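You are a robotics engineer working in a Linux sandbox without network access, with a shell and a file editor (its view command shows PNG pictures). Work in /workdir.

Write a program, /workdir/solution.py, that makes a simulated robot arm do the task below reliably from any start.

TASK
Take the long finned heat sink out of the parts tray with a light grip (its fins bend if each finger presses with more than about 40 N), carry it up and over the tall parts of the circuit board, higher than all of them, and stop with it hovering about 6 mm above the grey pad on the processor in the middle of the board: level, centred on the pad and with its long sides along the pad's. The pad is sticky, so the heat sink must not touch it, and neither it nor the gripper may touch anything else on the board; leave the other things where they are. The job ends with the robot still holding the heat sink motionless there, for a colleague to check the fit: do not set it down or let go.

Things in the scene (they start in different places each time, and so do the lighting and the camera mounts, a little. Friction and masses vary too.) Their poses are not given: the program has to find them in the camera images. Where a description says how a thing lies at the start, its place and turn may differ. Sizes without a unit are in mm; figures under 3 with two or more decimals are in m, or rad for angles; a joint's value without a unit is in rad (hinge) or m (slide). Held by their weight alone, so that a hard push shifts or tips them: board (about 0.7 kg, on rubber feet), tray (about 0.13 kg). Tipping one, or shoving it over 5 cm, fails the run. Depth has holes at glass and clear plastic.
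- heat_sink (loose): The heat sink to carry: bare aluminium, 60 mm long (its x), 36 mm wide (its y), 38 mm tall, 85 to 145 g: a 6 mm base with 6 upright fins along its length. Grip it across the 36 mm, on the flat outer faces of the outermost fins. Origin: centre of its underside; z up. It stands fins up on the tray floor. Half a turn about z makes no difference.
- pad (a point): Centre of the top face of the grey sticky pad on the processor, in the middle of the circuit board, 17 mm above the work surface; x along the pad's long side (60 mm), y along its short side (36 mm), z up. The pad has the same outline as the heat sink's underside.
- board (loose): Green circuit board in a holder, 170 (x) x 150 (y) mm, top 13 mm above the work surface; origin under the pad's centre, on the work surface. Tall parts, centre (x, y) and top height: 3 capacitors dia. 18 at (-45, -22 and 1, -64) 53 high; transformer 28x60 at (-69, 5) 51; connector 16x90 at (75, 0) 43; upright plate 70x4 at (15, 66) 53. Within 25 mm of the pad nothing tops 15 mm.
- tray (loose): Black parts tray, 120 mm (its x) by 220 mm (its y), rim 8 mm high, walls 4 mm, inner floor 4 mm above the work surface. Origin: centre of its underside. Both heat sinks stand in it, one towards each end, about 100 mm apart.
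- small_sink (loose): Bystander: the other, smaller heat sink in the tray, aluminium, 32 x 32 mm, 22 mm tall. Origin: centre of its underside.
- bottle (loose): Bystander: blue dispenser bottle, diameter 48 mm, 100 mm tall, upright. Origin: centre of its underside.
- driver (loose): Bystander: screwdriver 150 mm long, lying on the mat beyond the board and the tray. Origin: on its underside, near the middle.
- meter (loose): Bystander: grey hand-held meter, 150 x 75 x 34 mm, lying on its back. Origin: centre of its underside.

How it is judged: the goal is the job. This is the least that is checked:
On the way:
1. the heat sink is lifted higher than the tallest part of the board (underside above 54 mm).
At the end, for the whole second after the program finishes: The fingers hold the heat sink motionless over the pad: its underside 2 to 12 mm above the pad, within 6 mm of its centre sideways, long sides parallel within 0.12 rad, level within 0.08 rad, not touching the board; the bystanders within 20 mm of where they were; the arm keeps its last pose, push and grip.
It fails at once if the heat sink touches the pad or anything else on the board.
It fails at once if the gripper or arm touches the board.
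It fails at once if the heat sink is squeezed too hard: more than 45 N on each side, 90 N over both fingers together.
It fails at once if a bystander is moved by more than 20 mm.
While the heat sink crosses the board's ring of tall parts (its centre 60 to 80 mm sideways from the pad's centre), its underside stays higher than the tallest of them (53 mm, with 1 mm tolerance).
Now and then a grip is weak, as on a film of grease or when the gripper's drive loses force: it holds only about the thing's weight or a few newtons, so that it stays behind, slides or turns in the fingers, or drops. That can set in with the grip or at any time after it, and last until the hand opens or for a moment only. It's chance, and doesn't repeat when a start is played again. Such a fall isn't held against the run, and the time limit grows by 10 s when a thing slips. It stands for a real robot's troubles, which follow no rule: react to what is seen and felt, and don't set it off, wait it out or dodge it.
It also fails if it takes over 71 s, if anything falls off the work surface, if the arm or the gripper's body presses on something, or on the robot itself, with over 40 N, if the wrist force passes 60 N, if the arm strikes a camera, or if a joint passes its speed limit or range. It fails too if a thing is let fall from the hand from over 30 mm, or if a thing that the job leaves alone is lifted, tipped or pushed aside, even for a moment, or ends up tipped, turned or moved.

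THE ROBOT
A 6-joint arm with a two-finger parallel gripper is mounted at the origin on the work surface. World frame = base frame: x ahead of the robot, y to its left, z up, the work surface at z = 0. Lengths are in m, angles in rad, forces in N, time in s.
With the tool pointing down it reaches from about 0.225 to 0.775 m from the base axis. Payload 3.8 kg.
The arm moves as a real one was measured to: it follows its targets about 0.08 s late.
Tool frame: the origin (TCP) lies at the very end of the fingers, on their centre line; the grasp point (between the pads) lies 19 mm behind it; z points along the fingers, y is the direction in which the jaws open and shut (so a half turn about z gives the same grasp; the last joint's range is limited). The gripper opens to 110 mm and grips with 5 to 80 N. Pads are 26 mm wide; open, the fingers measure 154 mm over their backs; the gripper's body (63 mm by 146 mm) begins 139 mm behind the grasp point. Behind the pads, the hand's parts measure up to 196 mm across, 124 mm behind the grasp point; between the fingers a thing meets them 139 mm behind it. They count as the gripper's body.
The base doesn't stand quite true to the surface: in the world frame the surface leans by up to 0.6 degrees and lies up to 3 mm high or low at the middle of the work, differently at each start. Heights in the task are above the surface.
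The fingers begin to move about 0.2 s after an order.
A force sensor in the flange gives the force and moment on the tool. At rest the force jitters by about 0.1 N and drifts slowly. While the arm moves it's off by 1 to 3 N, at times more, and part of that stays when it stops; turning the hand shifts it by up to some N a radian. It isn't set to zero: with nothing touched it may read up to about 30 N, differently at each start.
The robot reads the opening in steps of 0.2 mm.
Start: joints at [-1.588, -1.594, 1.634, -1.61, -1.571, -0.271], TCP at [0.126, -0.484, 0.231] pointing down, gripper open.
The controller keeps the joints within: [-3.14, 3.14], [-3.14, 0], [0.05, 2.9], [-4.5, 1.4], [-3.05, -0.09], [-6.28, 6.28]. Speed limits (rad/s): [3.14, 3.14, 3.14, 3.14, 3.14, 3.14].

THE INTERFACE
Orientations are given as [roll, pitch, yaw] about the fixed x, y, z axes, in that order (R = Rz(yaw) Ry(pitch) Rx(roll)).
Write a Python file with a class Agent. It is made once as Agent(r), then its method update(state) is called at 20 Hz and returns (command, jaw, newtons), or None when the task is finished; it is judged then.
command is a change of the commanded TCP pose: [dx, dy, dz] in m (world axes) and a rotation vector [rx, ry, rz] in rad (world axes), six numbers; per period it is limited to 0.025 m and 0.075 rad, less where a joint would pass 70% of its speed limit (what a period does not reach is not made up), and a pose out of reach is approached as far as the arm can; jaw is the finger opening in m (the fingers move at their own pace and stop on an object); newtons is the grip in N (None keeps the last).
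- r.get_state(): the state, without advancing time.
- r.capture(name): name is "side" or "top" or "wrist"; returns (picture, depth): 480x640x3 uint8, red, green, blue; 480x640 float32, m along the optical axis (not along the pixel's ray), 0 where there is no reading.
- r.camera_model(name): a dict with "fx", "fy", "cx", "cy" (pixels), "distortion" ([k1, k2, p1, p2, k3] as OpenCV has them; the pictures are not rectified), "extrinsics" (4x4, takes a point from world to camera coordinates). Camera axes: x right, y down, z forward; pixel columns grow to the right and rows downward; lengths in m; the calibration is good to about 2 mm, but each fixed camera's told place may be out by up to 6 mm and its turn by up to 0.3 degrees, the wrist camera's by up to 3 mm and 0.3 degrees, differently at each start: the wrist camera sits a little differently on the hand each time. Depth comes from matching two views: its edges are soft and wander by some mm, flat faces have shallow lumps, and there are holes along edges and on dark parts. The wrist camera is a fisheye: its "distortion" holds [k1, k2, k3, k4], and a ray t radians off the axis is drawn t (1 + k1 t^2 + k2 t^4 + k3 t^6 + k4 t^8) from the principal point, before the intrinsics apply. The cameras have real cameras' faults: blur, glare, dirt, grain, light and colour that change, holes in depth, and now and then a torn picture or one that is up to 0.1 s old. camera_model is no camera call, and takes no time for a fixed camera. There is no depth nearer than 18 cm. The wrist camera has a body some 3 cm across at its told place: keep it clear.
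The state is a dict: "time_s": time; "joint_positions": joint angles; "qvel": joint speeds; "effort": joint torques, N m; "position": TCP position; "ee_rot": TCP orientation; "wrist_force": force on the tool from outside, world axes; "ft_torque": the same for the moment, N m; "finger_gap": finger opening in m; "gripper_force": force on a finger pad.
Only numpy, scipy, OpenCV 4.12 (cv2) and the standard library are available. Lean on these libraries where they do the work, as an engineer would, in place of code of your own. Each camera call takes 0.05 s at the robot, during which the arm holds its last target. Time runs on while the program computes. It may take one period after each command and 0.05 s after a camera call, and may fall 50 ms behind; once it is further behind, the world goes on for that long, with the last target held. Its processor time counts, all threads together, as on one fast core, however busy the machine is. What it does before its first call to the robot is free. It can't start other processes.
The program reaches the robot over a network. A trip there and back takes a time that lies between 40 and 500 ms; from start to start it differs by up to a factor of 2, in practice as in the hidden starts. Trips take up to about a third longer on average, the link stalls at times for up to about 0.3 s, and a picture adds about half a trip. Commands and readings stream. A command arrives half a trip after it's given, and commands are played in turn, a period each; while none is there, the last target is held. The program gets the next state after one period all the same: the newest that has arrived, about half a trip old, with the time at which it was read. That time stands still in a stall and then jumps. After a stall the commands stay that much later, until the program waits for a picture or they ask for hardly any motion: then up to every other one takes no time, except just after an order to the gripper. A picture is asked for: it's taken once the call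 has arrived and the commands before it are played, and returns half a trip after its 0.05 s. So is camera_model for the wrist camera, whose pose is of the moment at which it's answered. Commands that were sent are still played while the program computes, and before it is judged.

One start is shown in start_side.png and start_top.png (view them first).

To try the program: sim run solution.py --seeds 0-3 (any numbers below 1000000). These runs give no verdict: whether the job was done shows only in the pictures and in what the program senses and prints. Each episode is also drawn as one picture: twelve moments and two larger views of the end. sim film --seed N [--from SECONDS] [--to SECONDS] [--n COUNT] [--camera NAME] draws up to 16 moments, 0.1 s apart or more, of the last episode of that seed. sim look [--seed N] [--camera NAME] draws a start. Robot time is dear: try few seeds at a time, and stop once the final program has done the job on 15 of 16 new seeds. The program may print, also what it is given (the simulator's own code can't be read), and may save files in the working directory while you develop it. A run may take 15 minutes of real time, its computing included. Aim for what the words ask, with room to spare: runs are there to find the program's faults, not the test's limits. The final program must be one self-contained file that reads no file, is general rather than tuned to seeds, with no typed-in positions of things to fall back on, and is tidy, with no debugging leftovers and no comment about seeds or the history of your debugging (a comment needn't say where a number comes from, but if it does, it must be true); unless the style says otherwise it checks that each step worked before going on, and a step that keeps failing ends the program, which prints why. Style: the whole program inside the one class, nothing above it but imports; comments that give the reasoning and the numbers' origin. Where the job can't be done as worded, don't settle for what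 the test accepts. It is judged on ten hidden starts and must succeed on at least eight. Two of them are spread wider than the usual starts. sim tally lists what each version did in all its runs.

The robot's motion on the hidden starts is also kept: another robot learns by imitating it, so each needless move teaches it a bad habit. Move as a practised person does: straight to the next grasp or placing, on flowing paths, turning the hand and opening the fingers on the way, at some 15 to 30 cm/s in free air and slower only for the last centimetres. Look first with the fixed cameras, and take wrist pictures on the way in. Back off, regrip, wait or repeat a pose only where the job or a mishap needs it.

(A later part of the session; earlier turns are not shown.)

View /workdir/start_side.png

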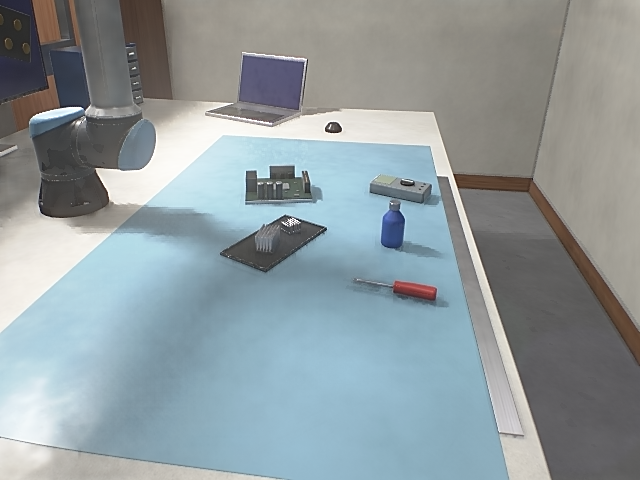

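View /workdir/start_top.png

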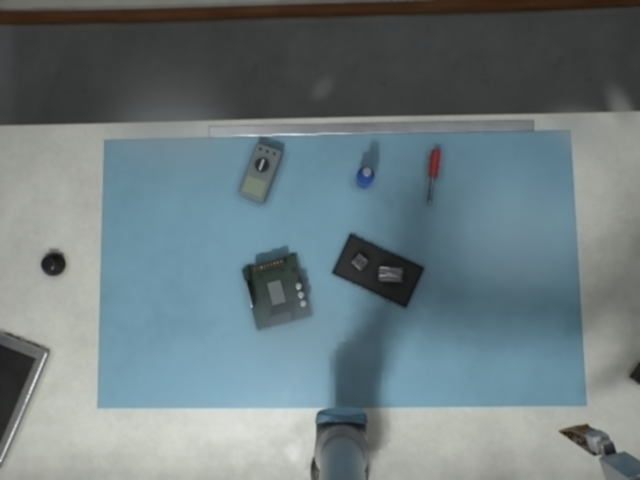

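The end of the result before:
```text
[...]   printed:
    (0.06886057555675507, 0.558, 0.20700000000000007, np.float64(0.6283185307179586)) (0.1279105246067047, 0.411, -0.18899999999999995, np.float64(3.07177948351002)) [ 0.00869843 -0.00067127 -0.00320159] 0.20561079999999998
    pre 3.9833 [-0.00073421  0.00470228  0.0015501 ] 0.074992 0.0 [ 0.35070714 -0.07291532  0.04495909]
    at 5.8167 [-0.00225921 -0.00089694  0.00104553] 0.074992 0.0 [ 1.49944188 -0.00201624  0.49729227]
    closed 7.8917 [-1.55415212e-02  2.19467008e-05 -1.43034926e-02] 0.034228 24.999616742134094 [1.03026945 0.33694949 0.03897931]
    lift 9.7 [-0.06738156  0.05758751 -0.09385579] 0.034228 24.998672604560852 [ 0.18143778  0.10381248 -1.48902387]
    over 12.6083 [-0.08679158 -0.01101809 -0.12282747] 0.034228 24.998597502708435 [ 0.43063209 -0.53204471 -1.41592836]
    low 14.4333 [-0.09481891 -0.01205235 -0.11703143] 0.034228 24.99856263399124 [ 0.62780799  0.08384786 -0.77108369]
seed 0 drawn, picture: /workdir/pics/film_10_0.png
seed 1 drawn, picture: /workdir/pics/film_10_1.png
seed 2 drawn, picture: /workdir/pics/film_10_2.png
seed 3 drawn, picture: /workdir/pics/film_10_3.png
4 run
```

```bash
cd /workdir; cat > v2.py <<'E'
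import pickle,glob,cv2,numpy as np
rows=[]
for f in sorted(glob.glob('d/q*.pkl')):
    D=pickle.load(open(f,'rb'))
    rows.append(np.hstack([cv2.resize(im[130:370,210:450,::-1],None,fx=1.6,fy=1.6,interpolation=cv2.INTER_CUBIC) for t,im,d,st in D['pics'] if t!='at']))
cv2.imwrite('a.png',np.vstack(rows))
E
python3 v2.py
```

View /workdir/a.png

View /workdir/pics/film_10_0.png

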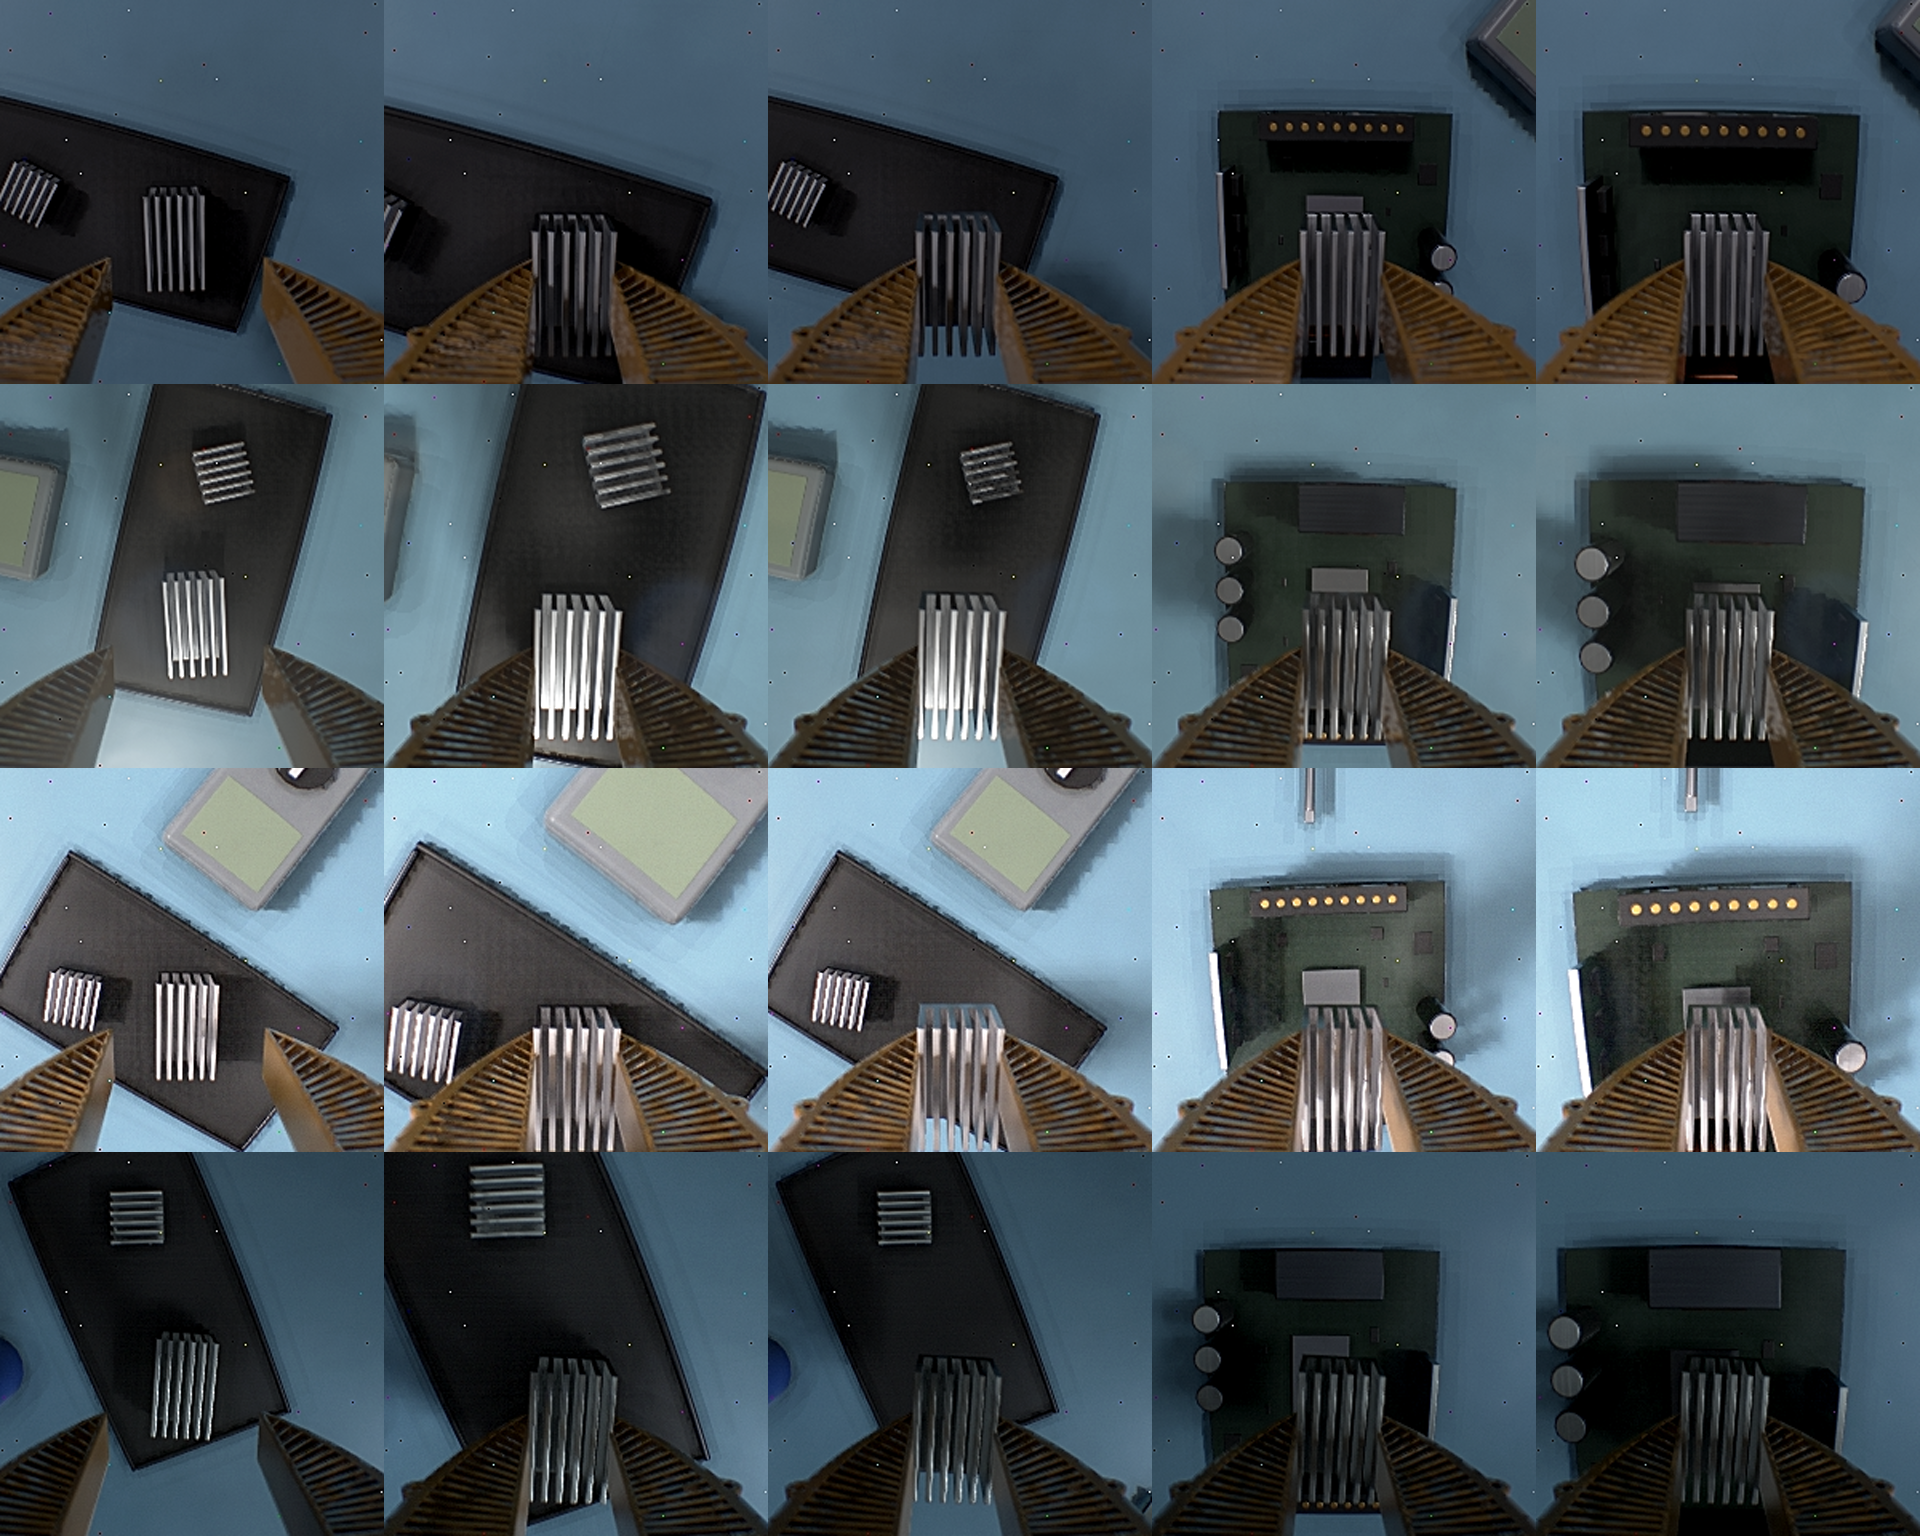

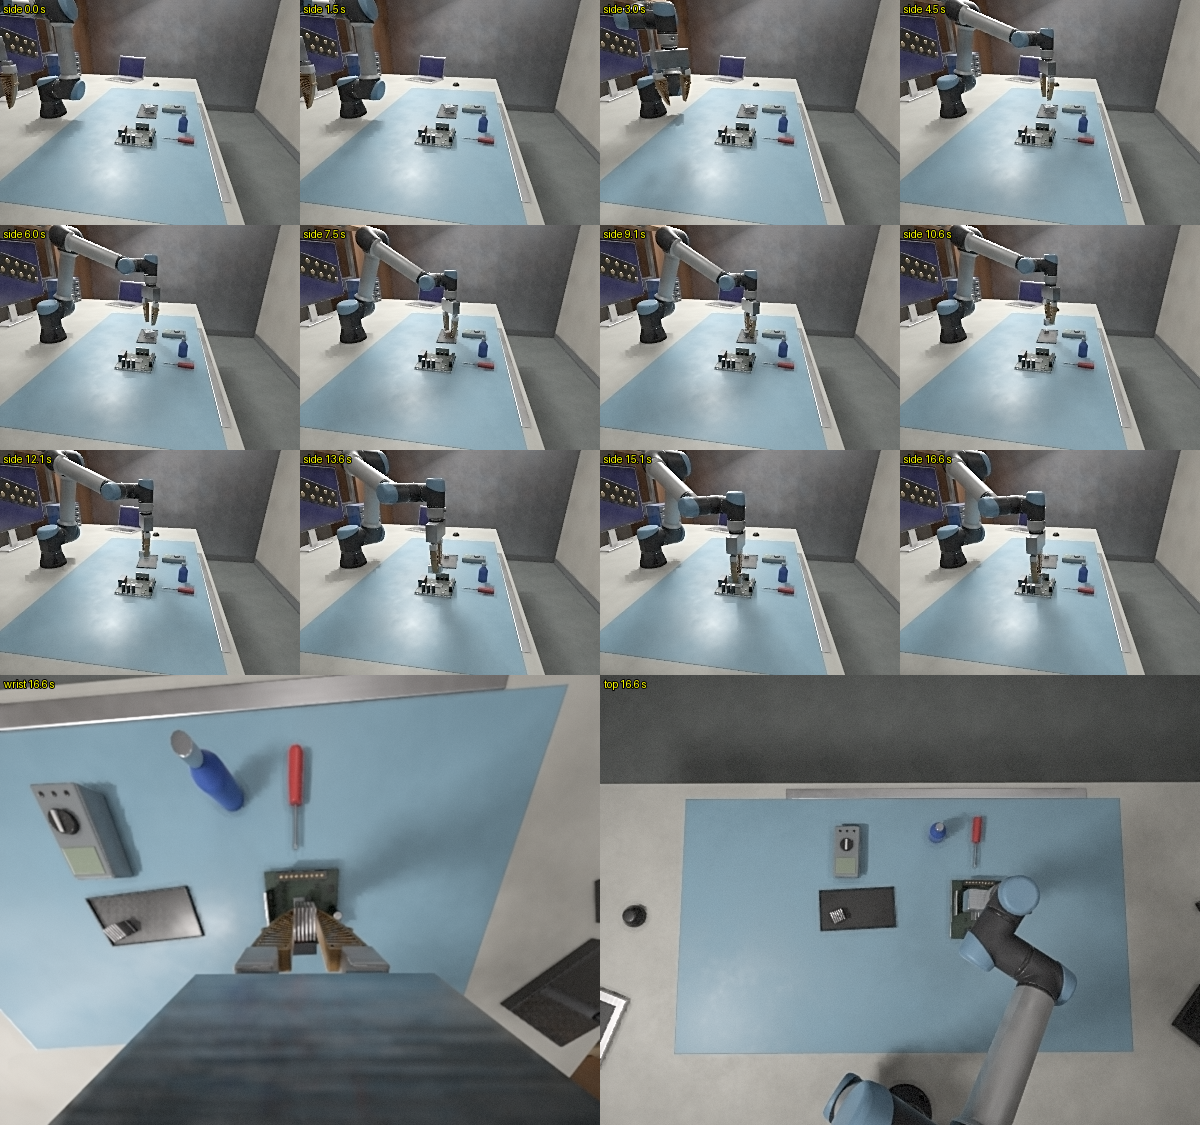

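```bash
cd /workdir; cat > v3.py <<'E'
import pickle,glob,cv2,numpy as np
from scipy.spatial.transform import Rotation as R
np.set_printoptions(precision=2,suppress=True)
def HH(st):
    H=np.eye(4);H[:3,:3]=R.from_euler('xyz',st['ee_rot']).as_matrix();H[:3,3]=st['position'];return H
rows=[];rows2=[]
for f in sorted(glob.glob('d/q*.pkl')):
    D=pickle.load(open(f,'rb'));m=D['wm'];M=np.linalg.inv(HH(D['st']))@np.linalg.inv(m['extrinsics'])
    K=np.array([[m['fx'],0,m['cx']],[0,m['fy'],m['cy']],[0,0,1]])
    uv=np.mgrid[:480,:640][::-1].reshape(2,-1).T.astype(np.float32)
    n=cv2.fisheye.undistortPoints(uv[:,None].copy(),K,m['distortion']).reshape(480,640,2)
    row=[];row2=[];print(f)
    for t,im,d,st in D['pics']:
        T=HH(st)@M;W=np.dstack([n*d[...,None],d])@T[:3,:3].T+T[:3,3]
        c=st['position'];out=[]
        for rad in (.15,.22,.35):
            P=W[(d>0)&(np.linalg.norm(W[...,:2]-c[:2],axis=2)<rad)];A=np.c_[P[:,:2]-c[:2],np.ones(len(P))];p=np.zeros(3)
            for th in (.008,.004,.0025,.002,.002):
                k=abs(P[:,2]-A@p)<th;p=np.linalg.lstsq(A[k],P[k,2],rcond=None)[0]
            out.append(p*1e3)
        print(t,c,*out)
        h=W[...,2]-(W[...,:2]-c[:2])@p[:2]-p[2]
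        col=lambda h,a,b:cv2.applyColorMap(np.clip((h-a)/(b-a)*255,0,255).astype(np.uint8),cv2.COLORMAP_TURBO)*(d>0)[...,None].astype(np.uint8)
        if t in('pre','over','low'): row.append(col(h,-.006,.02)[:400])
        if t!='at': row2.append(cv2.resize(col(h if t=='pre' else W[...,2]-c[2]+.013,.02,.05)[130:370,210:450],None,fx=1.6,fy=1.6,interpolation=0))
    rows.append(np.hstack(row));rows2.append(np.hstack(row2))
cv2.imwrite('a.png',np.vstack(rows));cv2.imwrite('b.png',np.vstack(rows2))
for st,p in D['log']:
    if 5<st['time_s']<10: print(st['time_s'],st['position'][2]*1e3//.1/10,p[2]*1e3//.1/10,st['finger_gap'],round(st['gripper_force'],1),st['wrist_force'],st['effort'])
E
python3 v3.py
```

View /workdir/a.png

View /workdir/b.png

```text
d/q1799188766418806205.pkl
pre [ 0.41 -0.19  0.1 ] [ 4.62 16.09 -0.96] [ 5.71  5.14 -1.83] [ 5.72  5.01 -1.86]
at [ 0.41 -0.19  0.01] [ 4.25 16.2  -1.  ] [ 5.74  5.23 -1.83] [ 5.89  4.98 -1.87]
closed [ 0.41 -0.19  0.01] [-3.17 18.59 -0.38] [ 5.58  5.34 -1.87] [ 5.64  5.08 -1.9 ]
lift [ 0.41 -0.19  0.09] [-3.94 19.3  -0.23] [ 5.73  5.27 -1.84] [ 5.83  5.07 -1.88]
over [0.56 0.21 0.09] [6.07 1.71 0.91] [5.9  1.67 0.91] [5.87 1.81 0.9 ]
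low [0.56 0.21 0.04] [5.71 1.67 0.91] [5.91 1.91 0.89] [5.94 1.93 0.88]
d/q1799188767412790316.pkl
pre [0.65 0.25 0.09] [-7.05 -3.64  3.38] [-2.35  7.75  2.32] [-1.81  8.02  2.34]
at [0.65 0.25 0.01] [-8.85 -4.1   3.52] [-2.08  7.95  2.39] [-1.65  8.19  2.43]
closed [0.65 0.25 0.01] [-6.82 -6.17  3.18] [-2.06  7.92  2.37] [-1.74  8.13  2.41]
lift [0.65 0.25 0.09] [-5.76 -5.69  3.  ] [-2.53  7.6   2.24] [-2.16  7.85  2.27]
over [ 0.52 -0.15  0.09] [ 1.38 10.44 -0.89] [ 1.47 10.53 -0.91] [ 1.61 10.5  -0.91]
low [ 0.52 -0.15  0.04] [ 1.46 10.53 -0.87] [ 1.49 10.46 -0.87] [ 1.58 10.47 -0.87]
d/q1799188767738129746.pkl
pre [0.58 0.13 0.1 ] [-17.62   7.13   5.87] [-5.14  6.48  4.61] [-4.87  6.36  4.59]
at [0.58 0.13 0.01] [-19.76   6.4    6.31] [-5.26  6.36  4.93] [-5.04  6.35  4.91]
closed [0.58 0.13 0.01] [-16.87   6.49   5.97] [-5.19  6.33  4.9 ] [-5.11  6.25  4.9 ]
lift [0.58 0.13 0.09] [-20.45   6.85   6.02] [-5.02  6.46  4.56] [-4.89  6.37  4.56]
over [ 0.57 -0.22  0.09] [-3.45  9.43  2.69] [-3.3   9.13  2.68] [-3.26  9.15  2.69]
low [ 0.57 -0.22  0.04] [-3.84  9.08  2.91] [-3.42  9.08  2.89] [-3.45  9.09  2.89]
d/q1799188768055353387.pkl
pre [ 0.58 -0.04  0.1 ] [ 0.98 -7.29  2.76] [-9.08  1.86  1.78] [-8.96  1.99  1.78]
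at [ 0.58 -0.04  0.01] [ 5.1  -7.92  3.05] [-8.99  1.75  1.88] [-8.95  2.1   1.88]
closed [ 0.58 -0.04  0.01] [ 0.02 -8.13  2.69] [-9.03  1.95  1.85] [-9.03  2.13  1.85]
lift [ 0.58 -0.04  0.09] [-2.25 -7.97  2.51] [-9.06  1.98  1.77] [-9.01  1.97  1.76]
over [0.4  0.17 0.09] [-8.29  1.26  2.99] [-8.26  1.32  2.98] [-7.36  1.08  2.93]
low [0.4  0.17 0.04] [-8.22  1.24  3.05] [-8.17  1.19  3.03] [-7.32  1.01  2.99]
5.05 95.0 94.2 0.074992 0.0 [-0.7  -5.92 -2.29] [ -0.06 -34.38 -23.18  -2.8    0.04   0.04]
5.1 95.0 92.8 0.074992 0.0 [-0.67 -5.69 -2.72] [  0.07 -34.3  -23.22  -2.85  -0.03  -0.01]
5.15 95.0 90.2 0.074992 0.0 [-0.69 -5.92 -2.13] [  0.04 -34.26 -23.18  -2.92   0.01  -0.01]
5.1917 95.0 86.5 0.074992 0.0 [-0.75 -6.01 -2.19] [  0.02 -34.27 -23.21  -2.84   0.02  -0.06]
5.225 95.0 81.6 0.074992 0.0 [-0.69 -6.07 -2.33] [ -0.12 -34.31 -23.28  -2.82   0.02   0.  ]
5.2833 95.0 75.7 0.074992 0.0 [-0.73 -5.8  -2.48] [ -0.09 -34.28 -23.32  -2.91   0.02  -0.1 ]
5.35 95.0 68.9 0.074992 0.0 [-0.61 -5.94 -2.52] [ -0.04 -34.34 -23.27  -2.86   0.01  -0.07]
5.4 94.9 61.6 0.074992 0.0 [-0.67 -6.14 -2.24] [ -0.01 -34.22 -23.18  -2.85  -0.03   0.03]
5.45 94.8 53.9 0.074992 0.0 [-0.78 -6.16 -2.16] [ -0.08 -33.6  -22.49  -2.9   -0.02  -0.07]
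5.5 94.3 46.3 0.074992 0.0 [-0.63 -6.2  -1.8 ] [ -0.13 -32.95 -21.87  -2.86   0.07  -0.05]
5.5583 92.9 39.0 0.074992 0.0 [ 0.23 -5.75 -1.28] [ -0.06 -32.53 -21.31  -2.85  -0.05  -0.01]
5.5917 91.4 32.2 0.074992 0.0 [-0.65 -5.23 -1.47] [ -0.18 -32.02 -21.37  -2.89   0.05   0.01]
5.65 87.7 26.3 0.074992 0.0 [-0.24 -5.43 -2.05] [ -0.12 -31.96 -20.83  -2.87   0.1    0.07]
5.6917 84.0 21.4 0.074992 0.0 [-0.5  -5.68 -1.41] [ -0.18 -32.03 -21.    -2.87   0.06   0.01]
5.75 77.7 17.7 0.074992 0.0 [ 0.1  -4.66 -1.52] [ -0.13 -32.93 -21.43  -2.91   0.03  -0.02]
5.8 71.2 15.1 0.074992 0.0 [-0.02 -5.67 -1.82] [ -0.12 -33.1  -21.82  -2.79   0.01  -0.03]
5.8417 65.4 13.7 0.074992 0.0 [-0.12 -5.51 -1.4 ] [ -0.08 -33.74 -22.1   -2.79   0.02  -0.03]
5.9 56.7 13.0 0.074992 0.0 [-1.01 -4.81 -1.98] [ -0.1  -34.78 -22.66  -2.81   0.04   0.01]
5.9417 50.4 12.9 0.074992 0.0 [-0.67 -5.6  -2.22] [ -0.02 -35.53 -23.08  -2.88   0.08   0.07]
6.0 41.7 12.9 0.074992 0.0 [-1.37 -6.51 -1.85] [  0.01 -36.52 -23.45  -2.72  -0.01   0.01]
6.05 34.8 12.9 0.074992 0.0 [ 0.35 -6.01 -1.7 ] [  0.01 -37.34 -23.57  -2.81  -0.03   0.01]
6.1 28.6 12.9 0.074992 0.0 [-0.68 -5.04 -2.74] [  0.13 -38.14 -23.79  -2.74   0.02  -0.03]
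6.15 23.3 12.9 0.074992 0.0 [-0.42 -5.17 -2.72] [  0.12 -38.63 -23.74  -2.75   0.07  -0.  ]
6.2083 18.7 12.9 0.074992 0.0 [-0.79 -5.16 -2.19] [  0.16 -38.67 -23.3   -2.68  -0.05  -0.04]
6.8 13.0 12.9 0.074992 0.0 [-0.61 -5.3  -2.34] [  0.   -36.19 -21.35  -2.85   0.06  -0.  ]
6.875 12.9 12.9 0.074992 0.0 [-0.66 -5.18 -2.04] [ -0.03 -36.21 -21.25  -2.91   0.06   0.01]
6.925 12.9 12.9 0.074992 0.0 [-0.49 -5.27 -2.01] [ -0.06 -36.18 -21.41  -2.83   0.03   0.03]
6.975 13.0 12.9 0.074992 0.0 [-0.81 -5.45 -2.01] [ -0.11 -36.18 -21.27  -2.83  -0.01  -0.04]
7.0167 13.0 12.9 0.074992 0.0 [-0.38 -5.31 -1.87] [ -0.06 -36.13 -21.21  -2.85   0.02   0.04]
7.0833 13.0 12.9 0.074992 0.0 [-0.56 -5.39 -1.68] [ -0.02 -36.2  -21.3   -2.88   0.03  -0.08]
7.1167 13.0 12.9 0.074992 0.0 [-0.81 -5.36 -2.  ] [  0.09 -36.26 -21.29  -2.83   0.    -0.05]
7.175 13.0 12.9 0.074992 0.0 [-0.42 -5.29 -2.05] [  0.08 -36.28 -21.28  -2.84   0.01  -0.08]
7.225 13.0 12.9 0.074992 0.0 [-0.42 -5.44 -2.  ] [ -0.12 -36.21 -21.23  -2.79  -0.04  -0.02]
7.2667 13.0 12.9 0.074992 0.0 [-0.42 -5.38 -1.97] [ -0.   -36.23 -21.36  -2.83   0.03   0.07]
7.3333 13.0 12.9 0.071896 0.0 [-0.54 -5.27 -2.15] [ -0.02 -36.25 -21.33  -2.92  -0.08   0.01]
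7.375 12.9 12.9 0.060716 0.0 [-0.6  -5.17 -2.11] [ -0.02 -36.29 -21.3   -2.82  -0.03   0.02]
7.4 13.0 12.9 0.052116 0.0 [-0.34 -5.33 -2.08] [  0.03 -36.3  -21.35  -2.87   0.09   0.04]
7.475 13.0 12.9 0.034916 24.5 [-0.17 -5.27 -1.78] [ -0.08 -36.24 -21.34  -2.93  -0.04   0.06]
7.5333 13.0 12.9 0.034916 24.5 [-0.69 -5.23 -2.42] [  0.07 -36.23 -21.22  -2.89   0.03  -0.05]
7.5833 13.0 12.9 0.034916 24.5 [-0.77 -5.43 -1.99] [  0.01 -36.18 -21.26  -2.86  -0.04   0.04]
7.625 13.0 12.9 0.034916 24.5 [-0.49 -4.99 -2.11] [  0.   -36.32 -21.29  -2.87   0.05   0.03]
7.675 13.0 12.9 0.034916 24.5 [-0.69 -5.19 -2.02] [ -0.07 -36.19 -21.29  -2.88  -0.01  -0.11]
7.725 13.0 12.9 0.034916 24.5 [-0.56 -5.25 -2.19] [ -0.02 -36.27 -21.26  -2.78   0.03   0.03]
7.775 13.0 12.9 0.034916 24.5 [-0.6  -5.15 -2.06] [  0.03 -36.24 -21.31  -2.79  -0.    -0.01]
7.825 13.0 12.9 0.034916 24.5 [-0.55 -5.04 -1.89] [  0.05 -36.33 -21.28  -2.85   0.06  -0.07]
7.8833 13.0 12.9 0.034916 24.5 [-0.76 -5.34 -1.89] [  0.01 -36.24 -21.27  -2.81   0.08   0.09]
7.9167 13.0 12.9 0.034916 24.5 [-0.83 -5.26 -2.08] [ -0.05 -36.2  -21.3   -2.84  -0.04   0.06]
7.975 13.0 12.9 0.034916 24.5 [-0.54 -5.3  -2.13] [ -0.05 -36.23 -21.34  -2.85   0.06  -0.01]
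8.025 13.0 12.9 0.034916 24.5 [-0.88 -5.12 -2.13] [  0.02 -36.26 -21.31  -2.86   0.04   0.03]
8.075 13.0 12.9 0.034916 24.5 [-0.6  -5.28 -1.96] [ -0.03 -36.29 -21.33  -2.78   0.03   0.03]
8.1083 12.9 12.9 0.034916 24.5 [-0.61 -5.37 -2.13] [ -0.08 -36.32 -21.29  -2.82   0.03   0.05]
8.1833 12.9 12.9 0.034916 24.5 [-0.35 -5.24 -2.  ] [  0.04 -36.25 -21.32  -2.84   0.03   0.02]
8.2333 12.9 13.0 0.034916 24.5 [-0.53 -5.12 -2.16] [  0.01 -36.26 -21.24  -2.92  -0.04   0.04]
8.85 13.0 13.7 0.034916 24.5 [-0.59 -5.12 -2.05] [ -0.03 -36.35 -21.31  -2.83   0.01   0.03]
8.9 13.0 15.1 0.034916 24.5 [-0.59 -5.16 -1.67] [  0.04 -36.25 -21.32  -2.81   0.01  -0.04]
8.9333 13.0 17.7 0.034916 24.5 [-0.77 -5.34 -1.97] [ -0.03 -36.19 -21.35  -2.85   0.01  -0.  ]
9.0 12.9 21.4 0.034916 24.5 [-0.61 -5.37 -1.74] [  0.02 -36.22 -21.24  -2.8    0.09   0.07]
9.0417 12.9 26.3 0.034916 24.5 [-0.78 -5.27 -1.99] [ -0.08 -36.19 -21.31  -2.88   0.01   0.04]
9.1083 13.0 32.2 0.034916 24.5 [-0.56 -5.49 -1.98] [ -0.01 -36.24 -21.29  -2.8   -0.03   0.  ]
9.15 13.0 39.0 0.034916 24.5 [-0.46 -5.16 -1.92] [  0.09 -36.25 -21.26  -2.82   0.01   0.06]
9.2 13.0 46.3 0.034916 24.5 [-0.54 -5.21 -2.6 ] [ -0.11 -36.56 -21.44  -2.87  -0.09   0.01]
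9.25 13.0 53.9 0.034916 24.5 [-0.51 -5.02 -3.64] [  0.12 -37.96 -22.52  -2.99   0.01   0.05]
9.3 13.4 61.6 0.034916 24.5 [-0.57 -4.81 -3.91] [  0.09 -38.82 -23.17  -2.9    0.02   0.07]
9.35 14.6 68.9 0.034916 24.5 [-0.77 -5.44 -4.13] [  0.08 -39.36 -23.64  -2.96  -0.    -0.05]
9.3917 16.2 75.7 0.034916 24.5 [-0.66 -5.47 -4.7 ] [  0.04 -38.75 -23.26  -2.76  -0.06   0.01]
9.45 19.5 81.6 0.034916 24.5 [-0.4  -5.49 -4.74] [  0.12 -40.07 -24.43  -2.91  -0.03   0.02]
9.5 23.7 86.5 0.034916 24.5 [-0.24 -5.57 -4.88] [  0.12 -39.31 -24.2   -2.9   -0.01   0.03]
9.55 29.0 90.2 0.034916 24.5 [ 0.14 -4.8  -4.33] [  0.11 -38.58 -24.17  -2.92  -0.05  -0.01]
9.6083 36.4 92.8 0.034916 24.5 [-0.73 -5.29 -4.01] [ -0.   -37.55 -23.76  -2.96   0.07   0.06]
9.6333 39.8 94.2 0.034916 24.5 [-1.1  -5.81 -3.33] [ -0.01 -34.33 -21.34  -3.21   0.04  -0.02]
9.6917 47.7 94.9 0.034916 24.5 [ 0.6  -5.09 -3.93] [  0.11 -37.2  -24.19  -2.92   0.     0.03]
9.7583 57.4 94.9 0.034916 24.5 [-0.31 -5.75 -3.5 ] [ -0.1  -35.46 -23.16  -3.03  -0.01   0.  ]
9.8 63.6 94.9 0.034916 24.5 [-0.61 -6.19 -2.44] [ -0.1  -34.48 -22.57  -3.    -0.07   0.02]
9.8583 71.9 94.9 0.034916 24.5 [-0.01 -5.92 -3.57] [ -0.14 -33.44 -21.88  -3.13   0.06   0.  ]
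9.8917 76.2 94.9 0.034916 24.5 [-0.27 -5.66 -3.53] [ -0.14 -33.28 -21.76  -3.04  -0.02   0.05]
9.95 82.8 94.9 0.034916 24.5 [-0.27 -5.82 -3.75] [ -0.16 -32.73 -21.33  -3.07   0.07  -0.03]
```

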